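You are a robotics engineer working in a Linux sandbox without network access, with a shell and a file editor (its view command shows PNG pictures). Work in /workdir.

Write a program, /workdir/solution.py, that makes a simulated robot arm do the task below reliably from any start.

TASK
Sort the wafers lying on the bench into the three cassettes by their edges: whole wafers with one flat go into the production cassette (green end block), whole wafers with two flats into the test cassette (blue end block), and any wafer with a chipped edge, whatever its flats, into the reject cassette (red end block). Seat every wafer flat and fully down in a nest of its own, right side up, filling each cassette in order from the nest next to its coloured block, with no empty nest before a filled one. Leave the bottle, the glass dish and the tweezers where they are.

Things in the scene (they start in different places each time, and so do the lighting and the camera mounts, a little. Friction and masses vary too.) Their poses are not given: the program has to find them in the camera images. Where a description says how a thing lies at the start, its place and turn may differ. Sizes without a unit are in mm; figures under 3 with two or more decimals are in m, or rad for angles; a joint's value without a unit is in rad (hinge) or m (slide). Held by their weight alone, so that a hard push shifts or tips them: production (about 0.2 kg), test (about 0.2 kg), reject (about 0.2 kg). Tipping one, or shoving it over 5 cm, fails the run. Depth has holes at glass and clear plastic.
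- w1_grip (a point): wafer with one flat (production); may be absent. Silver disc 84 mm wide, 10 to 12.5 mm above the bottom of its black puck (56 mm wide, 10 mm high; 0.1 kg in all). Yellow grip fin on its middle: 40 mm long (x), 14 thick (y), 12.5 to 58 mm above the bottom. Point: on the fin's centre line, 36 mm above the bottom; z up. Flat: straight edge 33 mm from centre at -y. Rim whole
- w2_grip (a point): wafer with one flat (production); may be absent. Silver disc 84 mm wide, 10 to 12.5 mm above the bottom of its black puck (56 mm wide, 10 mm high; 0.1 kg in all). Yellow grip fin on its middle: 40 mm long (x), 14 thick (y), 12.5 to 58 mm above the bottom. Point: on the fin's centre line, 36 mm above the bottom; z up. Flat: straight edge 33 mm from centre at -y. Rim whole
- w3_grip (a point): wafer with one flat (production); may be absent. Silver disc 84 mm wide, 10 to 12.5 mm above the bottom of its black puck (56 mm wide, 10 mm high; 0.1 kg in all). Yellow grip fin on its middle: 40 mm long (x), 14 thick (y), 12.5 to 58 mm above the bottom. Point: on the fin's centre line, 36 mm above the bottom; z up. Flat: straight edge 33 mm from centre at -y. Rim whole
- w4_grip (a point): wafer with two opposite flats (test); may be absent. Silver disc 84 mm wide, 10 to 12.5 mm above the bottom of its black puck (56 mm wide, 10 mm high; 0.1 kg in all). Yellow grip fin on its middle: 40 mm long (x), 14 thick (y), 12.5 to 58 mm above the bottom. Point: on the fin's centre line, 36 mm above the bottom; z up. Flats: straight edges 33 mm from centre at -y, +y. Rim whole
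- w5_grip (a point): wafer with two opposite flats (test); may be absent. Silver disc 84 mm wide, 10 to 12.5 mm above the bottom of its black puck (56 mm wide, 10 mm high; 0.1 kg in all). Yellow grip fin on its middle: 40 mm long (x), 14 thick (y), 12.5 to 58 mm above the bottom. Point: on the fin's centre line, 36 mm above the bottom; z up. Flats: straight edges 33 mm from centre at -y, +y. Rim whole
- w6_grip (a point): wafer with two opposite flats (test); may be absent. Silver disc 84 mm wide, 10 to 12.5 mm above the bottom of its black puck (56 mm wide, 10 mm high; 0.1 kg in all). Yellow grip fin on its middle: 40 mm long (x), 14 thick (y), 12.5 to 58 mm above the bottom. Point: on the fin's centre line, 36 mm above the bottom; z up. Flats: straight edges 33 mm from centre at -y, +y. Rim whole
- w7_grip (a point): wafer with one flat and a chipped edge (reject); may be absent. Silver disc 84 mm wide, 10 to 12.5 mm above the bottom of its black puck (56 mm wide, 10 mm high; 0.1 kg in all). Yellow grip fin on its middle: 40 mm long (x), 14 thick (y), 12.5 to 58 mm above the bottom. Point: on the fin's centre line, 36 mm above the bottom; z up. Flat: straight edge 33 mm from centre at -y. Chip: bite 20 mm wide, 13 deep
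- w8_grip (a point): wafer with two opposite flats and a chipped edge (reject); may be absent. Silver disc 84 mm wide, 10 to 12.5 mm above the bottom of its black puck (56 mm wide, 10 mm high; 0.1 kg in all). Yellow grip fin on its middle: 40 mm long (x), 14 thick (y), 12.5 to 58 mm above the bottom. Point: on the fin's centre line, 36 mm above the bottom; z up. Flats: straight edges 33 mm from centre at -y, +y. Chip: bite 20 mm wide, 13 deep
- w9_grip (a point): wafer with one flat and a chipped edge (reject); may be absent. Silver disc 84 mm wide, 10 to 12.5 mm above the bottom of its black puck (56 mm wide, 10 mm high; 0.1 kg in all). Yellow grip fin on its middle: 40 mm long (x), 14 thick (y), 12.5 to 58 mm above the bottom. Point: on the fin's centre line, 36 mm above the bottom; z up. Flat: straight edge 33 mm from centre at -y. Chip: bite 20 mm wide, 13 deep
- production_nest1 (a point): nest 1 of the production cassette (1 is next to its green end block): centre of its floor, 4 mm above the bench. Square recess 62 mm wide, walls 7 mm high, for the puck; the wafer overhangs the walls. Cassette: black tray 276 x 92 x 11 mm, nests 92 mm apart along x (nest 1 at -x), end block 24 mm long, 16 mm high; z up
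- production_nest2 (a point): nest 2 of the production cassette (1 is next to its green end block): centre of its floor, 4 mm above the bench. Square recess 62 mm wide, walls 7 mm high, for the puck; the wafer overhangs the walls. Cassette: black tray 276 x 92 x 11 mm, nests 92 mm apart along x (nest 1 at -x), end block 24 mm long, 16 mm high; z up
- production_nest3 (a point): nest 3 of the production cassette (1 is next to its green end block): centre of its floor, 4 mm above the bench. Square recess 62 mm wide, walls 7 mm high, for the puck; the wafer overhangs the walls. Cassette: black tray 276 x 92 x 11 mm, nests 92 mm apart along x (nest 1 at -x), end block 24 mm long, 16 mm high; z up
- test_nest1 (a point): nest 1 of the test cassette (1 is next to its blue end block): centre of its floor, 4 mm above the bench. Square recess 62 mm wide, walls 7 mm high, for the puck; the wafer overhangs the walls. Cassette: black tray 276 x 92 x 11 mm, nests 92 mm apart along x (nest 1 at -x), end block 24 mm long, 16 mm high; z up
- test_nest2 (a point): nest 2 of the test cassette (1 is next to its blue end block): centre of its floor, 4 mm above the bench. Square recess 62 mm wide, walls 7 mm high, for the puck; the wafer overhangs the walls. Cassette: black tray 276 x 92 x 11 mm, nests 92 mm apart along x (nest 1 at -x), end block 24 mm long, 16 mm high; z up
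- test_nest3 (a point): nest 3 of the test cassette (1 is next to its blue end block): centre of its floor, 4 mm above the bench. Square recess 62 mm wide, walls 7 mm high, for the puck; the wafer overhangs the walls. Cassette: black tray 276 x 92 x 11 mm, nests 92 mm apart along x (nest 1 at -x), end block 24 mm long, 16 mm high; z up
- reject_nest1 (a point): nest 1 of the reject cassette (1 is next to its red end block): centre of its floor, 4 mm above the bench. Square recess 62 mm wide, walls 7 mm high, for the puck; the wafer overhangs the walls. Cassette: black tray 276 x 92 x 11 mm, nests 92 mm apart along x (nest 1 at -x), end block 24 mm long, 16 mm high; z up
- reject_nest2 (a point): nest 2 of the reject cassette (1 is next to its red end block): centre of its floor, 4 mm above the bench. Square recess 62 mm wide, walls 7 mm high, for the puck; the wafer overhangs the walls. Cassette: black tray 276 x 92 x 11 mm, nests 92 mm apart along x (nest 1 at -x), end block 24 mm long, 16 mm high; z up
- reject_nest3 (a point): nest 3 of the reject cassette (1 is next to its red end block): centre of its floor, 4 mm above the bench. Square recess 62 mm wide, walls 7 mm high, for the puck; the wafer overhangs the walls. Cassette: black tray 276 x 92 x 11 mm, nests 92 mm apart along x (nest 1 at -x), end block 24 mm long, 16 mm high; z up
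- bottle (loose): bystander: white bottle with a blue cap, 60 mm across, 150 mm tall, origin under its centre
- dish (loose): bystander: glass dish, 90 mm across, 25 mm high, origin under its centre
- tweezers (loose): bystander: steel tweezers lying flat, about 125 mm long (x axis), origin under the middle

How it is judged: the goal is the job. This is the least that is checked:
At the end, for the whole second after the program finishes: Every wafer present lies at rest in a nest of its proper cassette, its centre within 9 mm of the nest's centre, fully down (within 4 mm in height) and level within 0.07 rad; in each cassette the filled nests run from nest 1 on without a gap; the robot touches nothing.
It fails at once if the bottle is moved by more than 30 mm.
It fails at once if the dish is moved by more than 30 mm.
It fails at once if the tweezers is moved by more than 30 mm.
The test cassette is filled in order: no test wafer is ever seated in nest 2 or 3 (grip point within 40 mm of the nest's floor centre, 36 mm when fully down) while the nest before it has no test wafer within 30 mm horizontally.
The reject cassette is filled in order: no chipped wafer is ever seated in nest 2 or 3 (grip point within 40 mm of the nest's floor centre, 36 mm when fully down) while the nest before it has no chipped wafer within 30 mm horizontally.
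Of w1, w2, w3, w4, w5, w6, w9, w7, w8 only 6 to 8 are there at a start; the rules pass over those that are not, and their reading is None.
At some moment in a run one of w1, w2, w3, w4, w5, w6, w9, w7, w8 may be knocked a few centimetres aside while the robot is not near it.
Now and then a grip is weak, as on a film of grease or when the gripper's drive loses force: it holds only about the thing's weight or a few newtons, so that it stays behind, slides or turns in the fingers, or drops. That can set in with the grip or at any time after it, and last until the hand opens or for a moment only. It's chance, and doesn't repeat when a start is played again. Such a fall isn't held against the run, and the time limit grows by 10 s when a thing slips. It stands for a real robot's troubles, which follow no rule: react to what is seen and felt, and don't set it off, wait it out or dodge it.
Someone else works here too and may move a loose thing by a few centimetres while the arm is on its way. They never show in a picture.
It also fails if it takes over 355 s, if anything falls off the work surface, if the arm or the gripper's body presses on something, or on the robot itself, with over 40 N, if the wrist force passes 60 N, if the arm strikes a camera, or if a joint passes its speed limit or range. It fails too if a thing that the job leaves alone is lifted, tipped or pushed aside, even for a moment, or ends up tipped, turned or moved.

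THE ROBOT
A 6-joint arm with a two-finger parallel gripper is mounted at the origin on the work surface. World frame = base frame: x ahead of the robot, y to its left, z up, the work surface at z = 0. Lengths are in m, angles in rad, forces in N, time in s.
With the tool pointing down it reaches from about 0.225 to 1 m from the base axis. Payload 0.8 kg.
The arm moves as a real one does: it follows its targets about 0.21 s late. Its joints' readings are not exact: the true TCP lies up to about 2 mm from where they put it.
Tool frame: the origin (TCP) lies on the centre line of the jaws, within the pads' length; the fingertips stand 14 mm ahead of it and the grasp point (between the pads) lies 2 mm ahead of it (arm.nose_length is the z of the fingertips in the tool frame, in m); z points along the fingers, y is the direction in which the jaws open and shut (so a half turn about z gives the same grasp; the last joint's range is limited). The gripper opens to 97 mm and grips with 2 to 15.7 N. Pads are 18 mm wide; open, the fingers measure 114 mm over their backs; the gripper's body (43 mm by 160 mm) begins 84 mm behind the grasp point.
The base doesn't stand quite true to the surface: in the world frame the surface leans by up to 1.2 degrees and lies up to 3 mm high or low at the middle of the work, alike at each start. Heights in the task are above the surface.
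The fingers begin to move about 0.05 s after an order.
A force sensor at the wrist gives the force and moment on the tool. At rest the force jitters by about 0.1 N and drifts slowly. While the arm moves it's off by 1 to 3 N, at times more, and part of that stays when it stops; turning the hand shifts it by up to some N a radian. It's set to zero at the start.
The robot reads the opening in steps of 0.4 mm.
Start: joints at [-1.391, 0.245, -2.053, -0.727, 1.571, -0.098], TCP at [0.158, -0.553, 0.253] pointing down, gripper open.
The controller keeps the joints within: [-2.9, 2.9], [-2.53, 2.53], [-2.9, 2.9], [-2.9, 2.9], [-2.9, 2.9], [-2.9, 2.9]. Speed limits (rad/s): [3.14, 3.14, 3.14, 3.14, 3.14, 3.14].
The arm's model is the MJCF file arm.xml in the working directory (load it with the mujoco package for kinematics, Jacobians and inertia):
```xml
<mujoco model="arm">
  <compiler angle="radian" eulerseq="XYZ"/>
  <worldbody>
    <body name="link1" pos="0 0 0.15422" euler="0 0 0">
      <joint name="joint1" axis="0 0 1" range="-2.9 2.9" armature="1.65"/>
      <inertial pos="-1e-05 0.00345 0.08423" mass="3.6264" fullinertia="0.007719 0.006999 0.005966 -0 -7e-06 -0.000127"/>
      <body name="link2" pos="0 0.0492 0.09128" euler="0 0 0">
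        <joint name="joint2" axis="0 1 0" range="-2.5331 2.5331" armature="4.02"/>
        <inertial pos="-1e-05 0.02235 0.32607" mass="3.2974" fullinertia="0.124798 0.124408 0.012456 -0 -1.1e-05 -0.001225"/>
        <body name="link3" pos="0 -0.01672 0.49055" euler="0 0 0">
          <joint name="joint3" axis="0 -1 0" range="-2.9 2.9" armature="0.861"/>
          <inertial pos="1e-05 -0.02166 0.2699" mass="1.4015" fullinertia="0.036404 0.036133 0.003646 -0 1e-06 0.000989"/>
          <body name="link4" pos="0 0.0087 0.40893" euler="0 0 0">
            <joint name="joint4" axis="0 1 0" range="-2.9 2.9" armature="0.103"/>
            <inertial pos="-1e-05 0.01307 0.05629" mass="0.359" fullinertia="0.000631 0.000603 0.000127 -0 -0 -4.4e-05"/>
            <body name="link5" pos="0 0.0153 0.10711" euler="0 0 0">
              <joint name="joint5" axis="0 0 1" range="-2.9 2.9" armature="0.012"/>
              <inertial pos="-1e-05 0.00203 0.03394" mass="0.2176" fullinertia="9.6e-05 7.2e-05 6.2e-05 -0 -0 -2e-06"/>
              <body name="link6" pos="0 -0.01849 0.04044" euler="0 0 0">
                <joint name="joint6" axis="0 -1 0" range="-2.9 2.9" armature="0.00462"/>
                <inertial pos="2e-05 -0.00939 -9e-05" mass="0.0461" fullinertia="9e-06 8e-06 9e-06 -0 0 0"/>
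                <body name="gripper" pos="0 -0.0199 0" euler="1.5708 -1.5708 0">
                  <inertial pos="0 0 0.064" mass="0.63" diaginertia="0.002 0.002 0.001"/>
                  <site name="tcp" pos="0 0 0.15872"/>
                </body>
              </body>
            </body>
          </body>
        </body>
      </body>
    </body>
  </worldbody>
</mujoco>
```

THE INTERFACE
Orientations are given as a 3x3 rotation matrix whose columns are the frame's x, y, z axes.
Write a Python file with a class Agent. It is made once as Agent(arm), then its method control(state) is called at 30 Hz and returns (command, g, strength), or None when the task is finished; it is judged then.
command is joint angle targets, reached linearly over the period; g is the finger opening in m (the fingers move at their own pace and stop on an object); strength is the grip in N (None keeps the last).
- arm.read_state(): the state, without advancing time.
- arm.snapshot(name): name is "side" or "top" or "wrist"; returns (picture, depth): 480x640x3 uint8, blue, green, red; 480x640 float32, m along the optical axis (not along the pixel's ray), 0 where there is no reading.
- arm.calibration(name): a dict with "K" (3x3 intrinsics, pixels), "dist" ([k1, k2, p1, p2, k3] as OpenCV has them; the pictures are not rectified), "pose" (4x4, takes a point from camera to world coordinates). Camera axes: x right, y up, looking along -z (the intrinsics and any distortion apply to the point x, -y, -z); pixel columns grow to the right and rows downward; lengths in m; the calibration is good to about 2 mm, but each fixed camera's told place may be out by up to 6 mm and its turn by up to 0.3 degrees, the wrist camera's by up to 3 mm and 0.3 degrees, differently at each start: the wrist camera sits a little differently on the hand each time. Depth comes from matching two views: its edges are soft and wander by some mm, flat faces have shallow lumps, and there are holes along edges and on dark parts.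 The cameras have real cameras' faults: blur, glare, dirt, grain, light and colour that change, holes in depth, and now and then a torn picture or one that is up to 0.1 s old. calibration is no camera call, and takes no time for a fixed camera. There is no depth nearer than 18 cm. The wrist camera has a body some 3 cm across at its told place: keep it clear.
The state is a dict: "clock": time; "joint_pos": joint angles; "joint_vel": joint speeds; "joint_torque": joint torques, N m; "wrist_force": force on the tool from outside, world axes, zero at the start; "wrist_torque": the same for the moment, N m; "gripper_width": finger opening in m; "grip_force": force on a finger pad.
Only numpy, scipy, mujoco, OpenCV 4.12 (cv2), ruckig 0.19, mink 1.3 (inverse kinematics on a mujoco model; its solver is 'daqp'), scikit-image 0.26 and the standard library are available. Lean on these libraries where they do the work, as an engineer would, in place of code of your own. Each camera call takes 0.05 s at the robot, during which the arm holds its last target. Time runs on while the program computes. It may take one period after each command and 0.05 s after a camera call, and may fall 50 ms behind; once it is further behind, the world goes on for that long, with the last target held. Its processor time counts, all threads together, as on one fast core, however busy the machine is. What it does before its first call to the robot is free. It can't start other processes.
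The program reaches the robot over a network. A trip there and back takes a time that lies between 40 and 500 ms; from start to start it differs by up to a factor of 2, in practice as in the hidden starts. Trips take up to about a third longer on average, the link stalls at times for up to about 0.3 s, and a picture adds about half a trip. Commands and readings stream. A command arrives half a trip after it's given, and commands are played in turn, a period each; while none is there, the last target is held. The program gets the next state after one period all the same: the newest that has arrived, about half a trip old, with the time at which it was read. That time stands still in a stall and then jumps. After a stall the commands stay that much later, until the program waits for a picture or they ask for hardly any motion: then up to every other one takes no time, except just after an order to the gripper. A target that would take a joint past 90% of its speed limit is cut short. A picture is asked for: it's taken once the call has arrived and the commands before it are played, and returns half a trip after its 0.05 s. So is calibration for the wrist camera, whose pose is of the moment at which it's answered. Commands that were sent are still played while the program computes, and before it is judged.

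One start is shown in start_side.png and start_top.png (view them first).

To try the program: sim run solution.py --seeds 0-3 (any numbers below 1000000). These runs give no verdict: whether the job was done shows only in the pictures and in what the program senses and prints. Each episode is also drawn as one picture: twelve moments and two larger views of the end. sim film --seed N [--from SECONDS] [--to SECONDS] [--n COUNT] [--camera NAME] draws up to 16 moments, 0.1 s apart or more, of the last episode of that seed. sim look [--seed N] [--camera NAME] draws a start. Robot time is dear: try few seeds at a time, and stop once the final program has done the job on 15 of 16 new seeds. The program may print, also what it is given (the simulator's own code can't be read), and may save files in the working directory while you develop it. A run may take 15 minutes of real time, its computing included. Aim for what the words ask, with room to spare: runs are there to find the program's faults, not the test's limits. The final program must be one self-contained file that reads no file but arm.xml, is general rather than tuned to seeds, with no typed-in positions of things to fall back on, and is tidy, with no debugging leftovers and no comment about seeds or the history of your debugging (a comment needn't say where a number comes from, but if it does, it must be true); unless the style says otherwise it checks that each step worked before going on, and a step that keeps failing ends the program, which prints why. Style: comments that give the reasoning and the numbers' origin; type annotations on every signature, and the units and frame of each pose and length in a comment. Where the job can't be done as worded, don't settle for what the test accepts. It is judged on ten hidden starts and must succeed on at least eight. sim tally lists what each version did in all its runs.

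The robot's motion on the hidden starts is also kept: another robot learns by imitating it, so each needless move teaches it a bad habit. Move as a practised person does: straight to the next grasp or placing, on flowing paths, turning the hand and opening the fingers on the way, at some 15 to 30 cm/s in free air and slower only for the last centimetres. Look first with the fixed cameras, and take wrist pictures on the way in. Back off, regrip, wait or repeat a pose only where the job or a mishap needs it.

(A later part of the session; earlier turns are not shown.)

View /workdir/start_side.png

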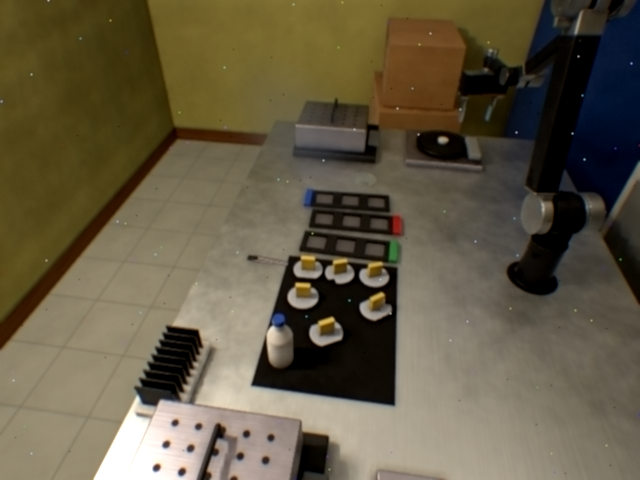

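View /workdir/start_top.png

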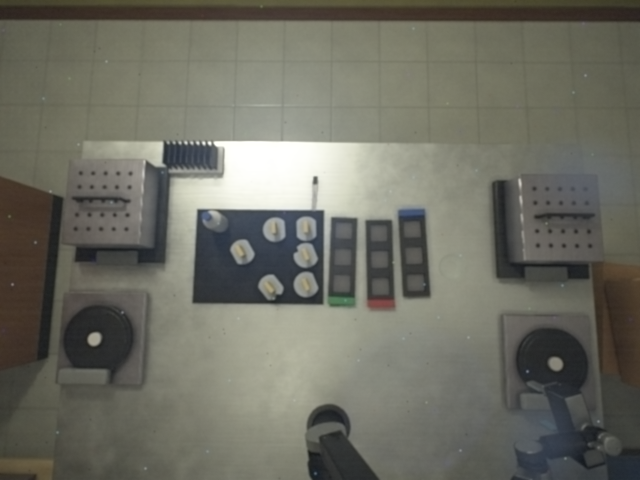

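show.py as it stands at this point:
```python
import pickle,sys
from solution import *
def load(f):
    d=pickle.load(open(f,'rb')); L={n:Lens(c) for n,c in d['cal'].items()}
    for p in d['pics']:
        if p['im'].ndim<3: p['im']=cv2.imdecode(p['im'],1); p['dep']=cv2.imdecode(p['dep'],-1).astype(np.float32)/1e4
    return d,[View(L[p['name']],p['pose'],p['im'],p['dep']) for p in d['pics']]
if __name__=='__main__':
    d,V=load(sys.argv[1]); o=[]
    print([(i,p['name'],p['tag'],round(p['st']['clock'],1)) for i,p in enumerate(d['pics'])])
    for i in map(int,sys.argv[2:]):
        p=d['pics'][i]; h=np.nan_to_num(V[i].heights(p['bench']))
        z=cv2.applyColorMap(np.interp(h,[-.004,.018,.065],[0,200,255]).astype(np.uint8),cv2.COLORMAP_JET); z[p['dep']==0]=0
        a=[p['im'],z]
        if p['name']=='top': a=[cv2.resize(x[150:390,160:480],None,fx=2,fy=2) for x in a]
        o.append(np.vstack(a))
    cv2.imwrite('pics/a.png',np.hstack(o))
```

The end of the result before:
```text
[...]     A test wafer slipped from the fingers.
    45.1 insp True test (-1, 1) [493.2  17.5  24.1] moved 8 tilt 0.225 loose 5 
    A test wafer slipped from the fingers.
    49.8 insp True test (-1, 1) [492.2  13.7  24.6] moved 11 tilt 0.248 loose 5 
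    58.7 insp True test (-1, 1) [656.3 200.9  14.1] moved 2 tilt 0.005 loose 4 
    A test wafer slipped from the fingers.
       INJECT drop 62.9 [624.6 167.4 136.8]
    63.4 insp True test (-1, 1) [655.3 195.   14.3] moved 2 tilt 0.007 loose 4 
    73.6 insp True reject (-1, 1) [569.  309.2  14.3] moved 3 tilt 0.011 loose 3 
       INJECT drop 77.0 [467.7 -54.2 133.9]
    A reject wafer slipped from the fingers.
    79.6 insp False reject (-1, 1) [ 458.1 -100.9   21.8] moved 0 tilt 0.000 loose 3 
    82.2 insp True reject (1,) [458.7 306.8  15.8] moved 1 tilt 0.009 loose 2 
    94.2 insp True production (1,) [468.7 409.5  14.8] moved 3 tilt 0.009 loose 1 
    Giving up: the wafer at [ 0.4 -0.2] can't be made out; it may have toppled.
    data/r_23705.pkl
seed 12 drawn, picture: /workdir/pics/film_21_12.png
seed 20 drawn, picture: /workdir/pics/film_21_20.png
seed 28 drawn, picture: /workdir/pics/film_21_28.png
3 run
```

```bash
cd /workdir; python show.py data/r_23705.pkl -5 -4 -1; cp pics/a.png pics/b.png; python show.py data/r_23700.pkl 16 17 19
```

View /workdir/pics/b.png

View /workdir/pics/a.png

```text
[(0, 'side', 'start', 0.5), (1, 'top', 'start', 0.8), (2, 'wrist', 'pick', 4.7), (3, 'top', 'place', 8.7), (4, 'wrist', 'pick', 10.3), (5, 'wrist', 'place', 13.4), (6, 'top', 'place', 15.2), (7, 'wrist', 'pick', 18.0), (8, 'wrist', 'place', 22.0), (9, 'top', 'place', 23.9), (10, 'wrist', 'pick', 26.1), (11, 'top', 'place', 29.5), (12, 'wrist', 'pick', 31.3), (13, 'wrist', 'place', 34.8), (14, 'top', 'place', 36.7), (15, 'wrist', 'pick', 39.1), (16, 'top', 'place', 43.2), (17, 'wrist', 'pick', 45.1), (18, 'top', 'place', 48.2), (19, 'wrist', 'pick', 49.8), (20, 'wrist', 'place', 53.9), (21, 'top', 'place', 55.6), (22, 'wrist', 'pick', 58.7), (23, 'top', 'place', 61.8), (24, 'wrist', 'pick', 63.4), (25, 'wrist', 'place', 68.3), (26, 'top', 'place', 70.1), (27, 'wrist', 'pick', 73.6), (28, 'top', 'place', 78.1), (29, 'wrist', 'pick', 79.6), (30, 'top', 'pick',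 79.8), (31, 'wrist', 'pick', 82.2), (32, 'wrist', 'place', 87.9), (33, 'top', 'place', 90.7), (34, 'wrist', 'pick', 94.2), (35, 'wrist', 'place', 98.7), (36, 'top', 'place', 100.4), (37, 'wrist', 'pick', 103.2), (38, 'wrist', 'pick', 104.3), (39, 'wrist', 'pick', 105.3), (40, 'wrist', 'pick', 106.2)]
[(0, 'side', 'start', 0.5), (1, 'top', 'start', 0.7), (2, 'wrist', 'pick', 4.7), (3, 'top', 'place', 8.5), (4, 'wrist', 'pick', 9.8), (5, 'wrist', 'place', 12.9), (6, 'top', 'place', 14.7), (7, 'wrist', 'pick', 17.2), (8, 'wrist', 'place', 20.7), (9, 'top', 'place', 22.4), (10, 'wrist', 'pick', 24.7), (11, 'top', 'place', 28.2), (12, 'wrist', 'pick', 29.6), (13, 'wrist', 'place', 32.8), (14, 'top', 'place', 34.5), (15, 'wrist', 'pick', 37.9), (16, 'wrist', 'place', 42.6), (17, 'wrist', 'place', 45.3), (18, 'top', 'place', 47.3), (19, 'wrist', 'pick', 48.6), (20, 'wrist', 'pick', 51.9), (21, 'top', 'place', 55.8), (22, 'wrist', 'pick', 57.7), (23, 'wrist', 'place', 61.9), (24, 'top', 'place', 63.7), (25, 'wrist', 'pick', 67.7), (26, 'top', 'place', 72.4), (27, 'wrist', 'pick', 74.5), (28, 'wrist', 'place', 78.9), (29, 'top', 'place', 81.0), (30, 'top', 'check', 83.5), (31, 'wrist', 'check', 83.8), (32, 'wrist', 'pick', 85.9), (33, 'wrist', 'place', 88.8), (34, 'top', 'place', 90.4), (35, 'top', 'check', 92.2), (36, 'wrist', 'check', 92.4)]
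```

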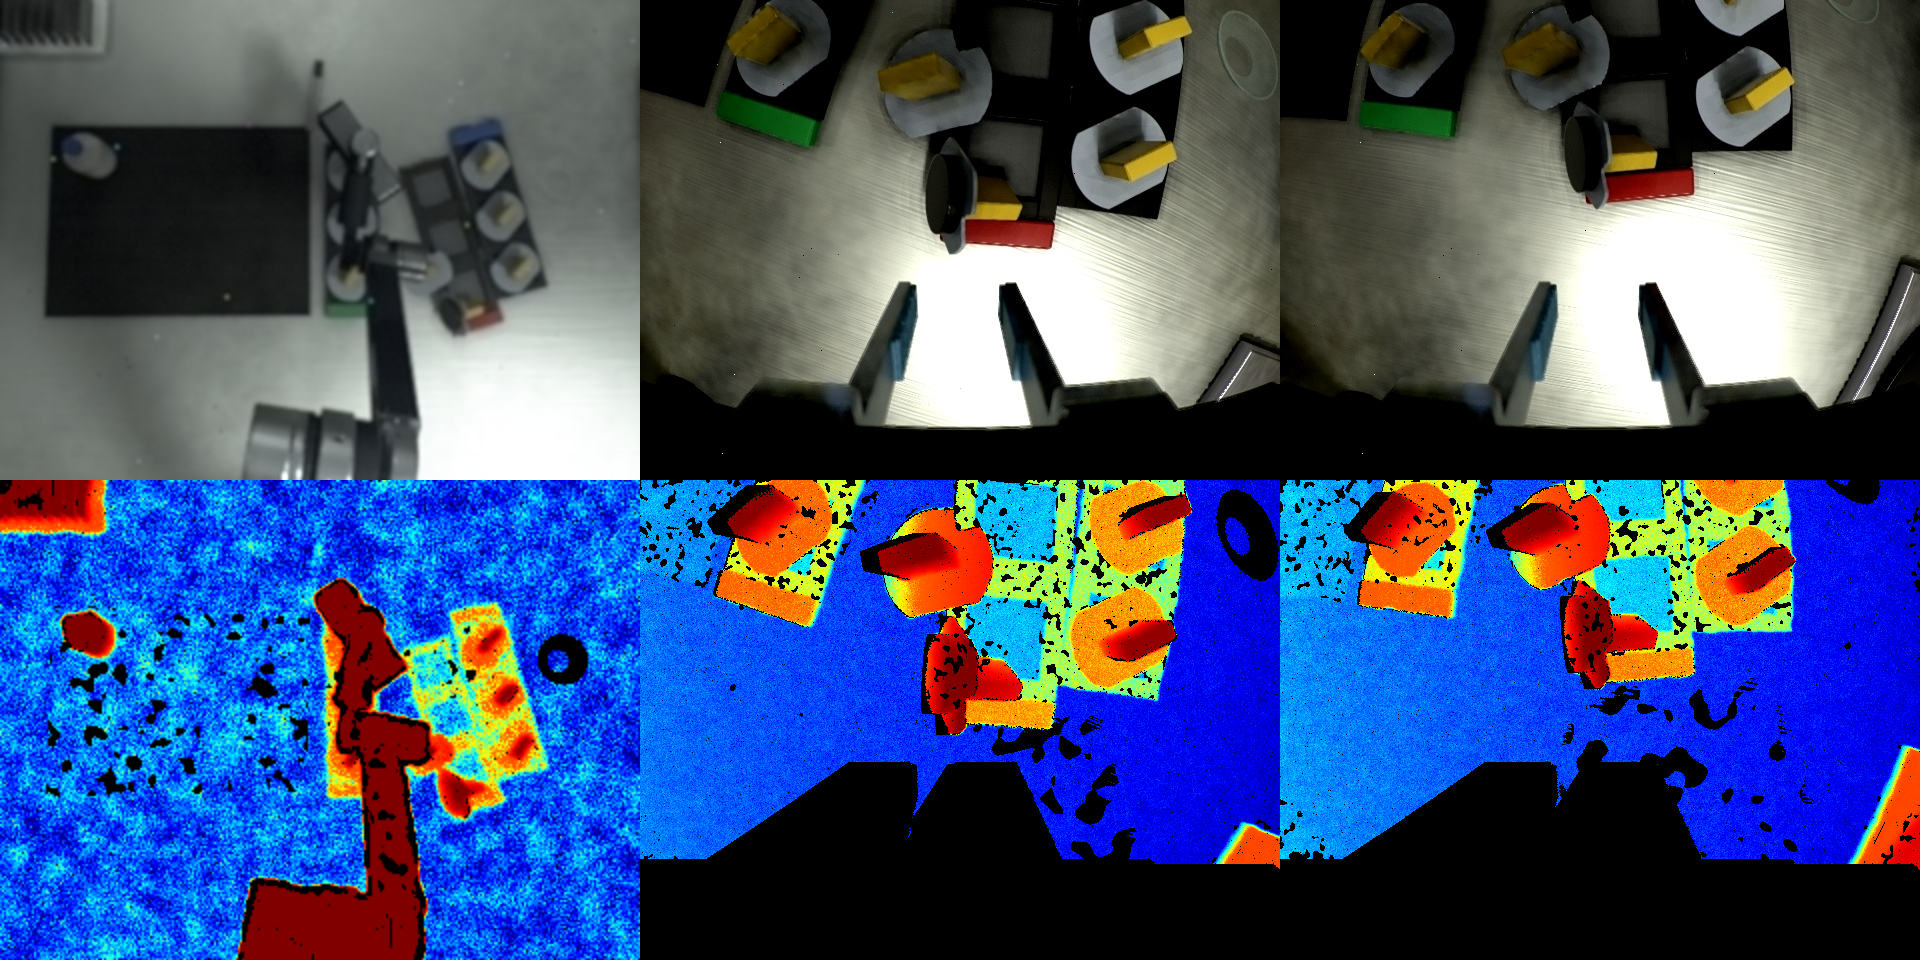

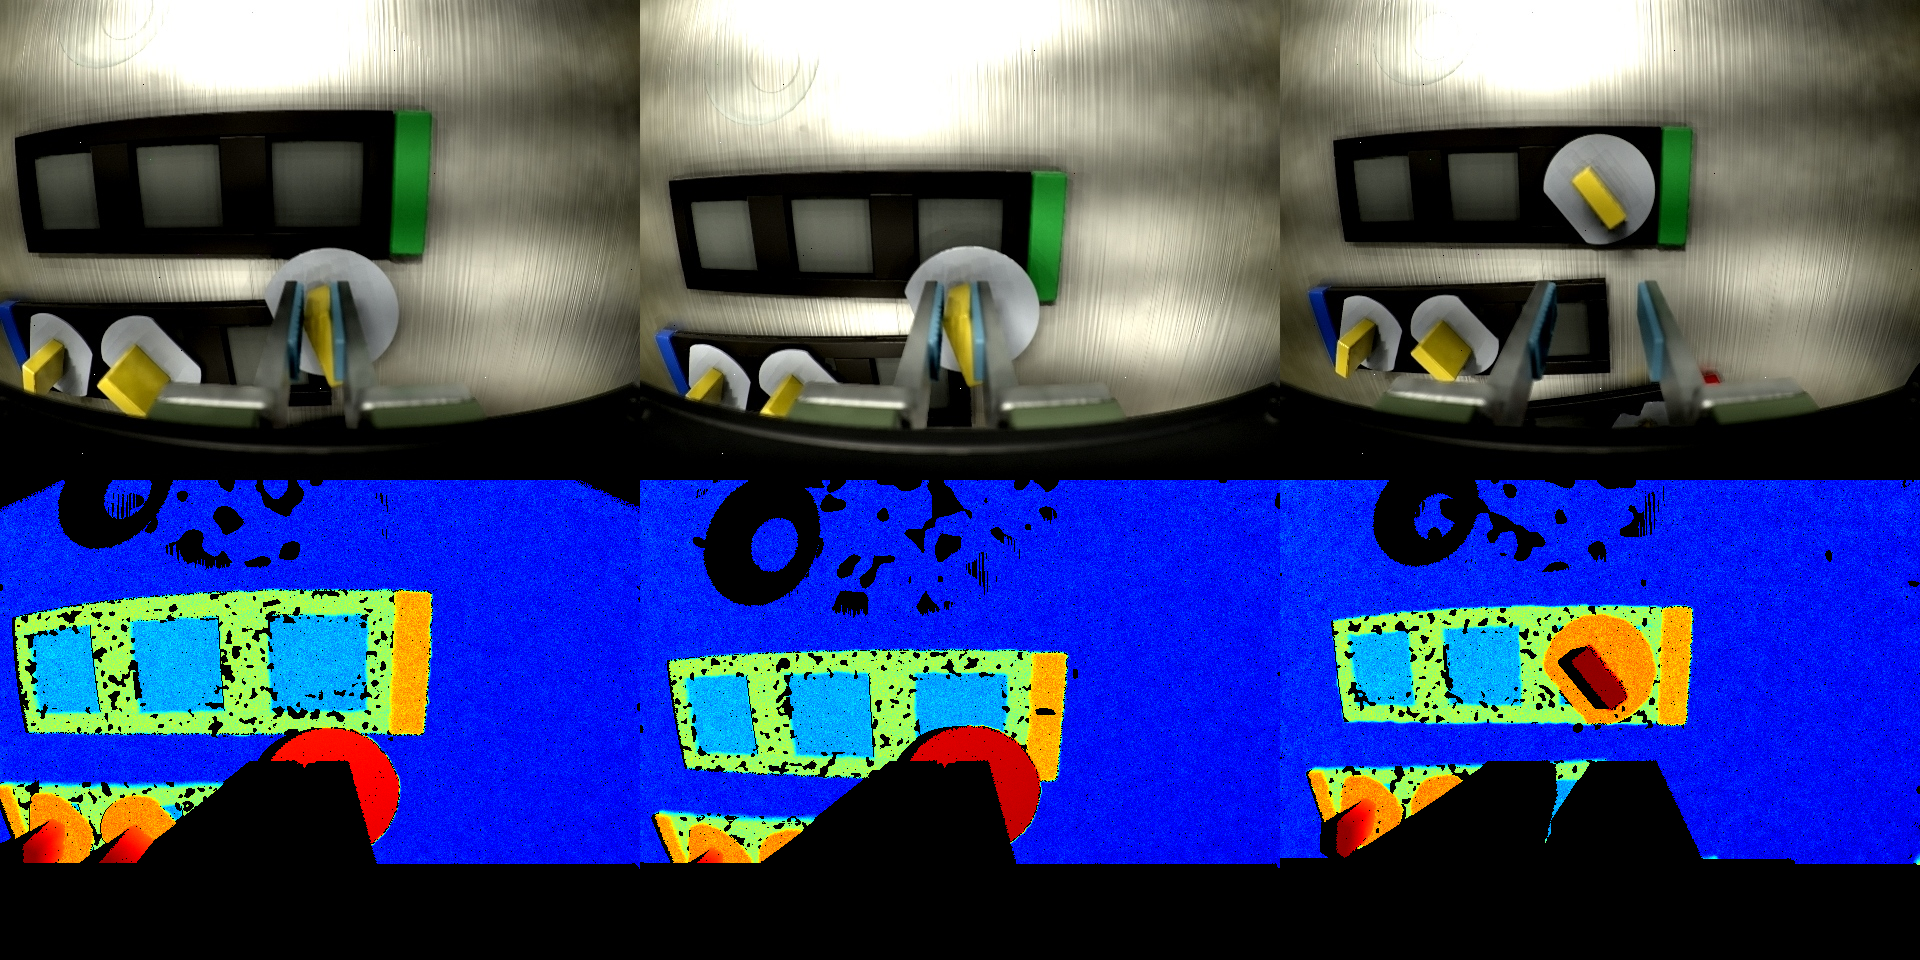

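```bash
cd /workdir; python show.py data/r_23705.pkl 28 29 32 >/dev/null; sim film --seed 20 --from 76.8 --to 91.8 --n 16 --camera wrist; cp $(ls -t pics/part*.png | sed -n 1p) /tmp/b.png
```

View /workdir/pics/a.png

View /tmp/b.png

```text
picture: /workdir/pics/part_2_20.png
```

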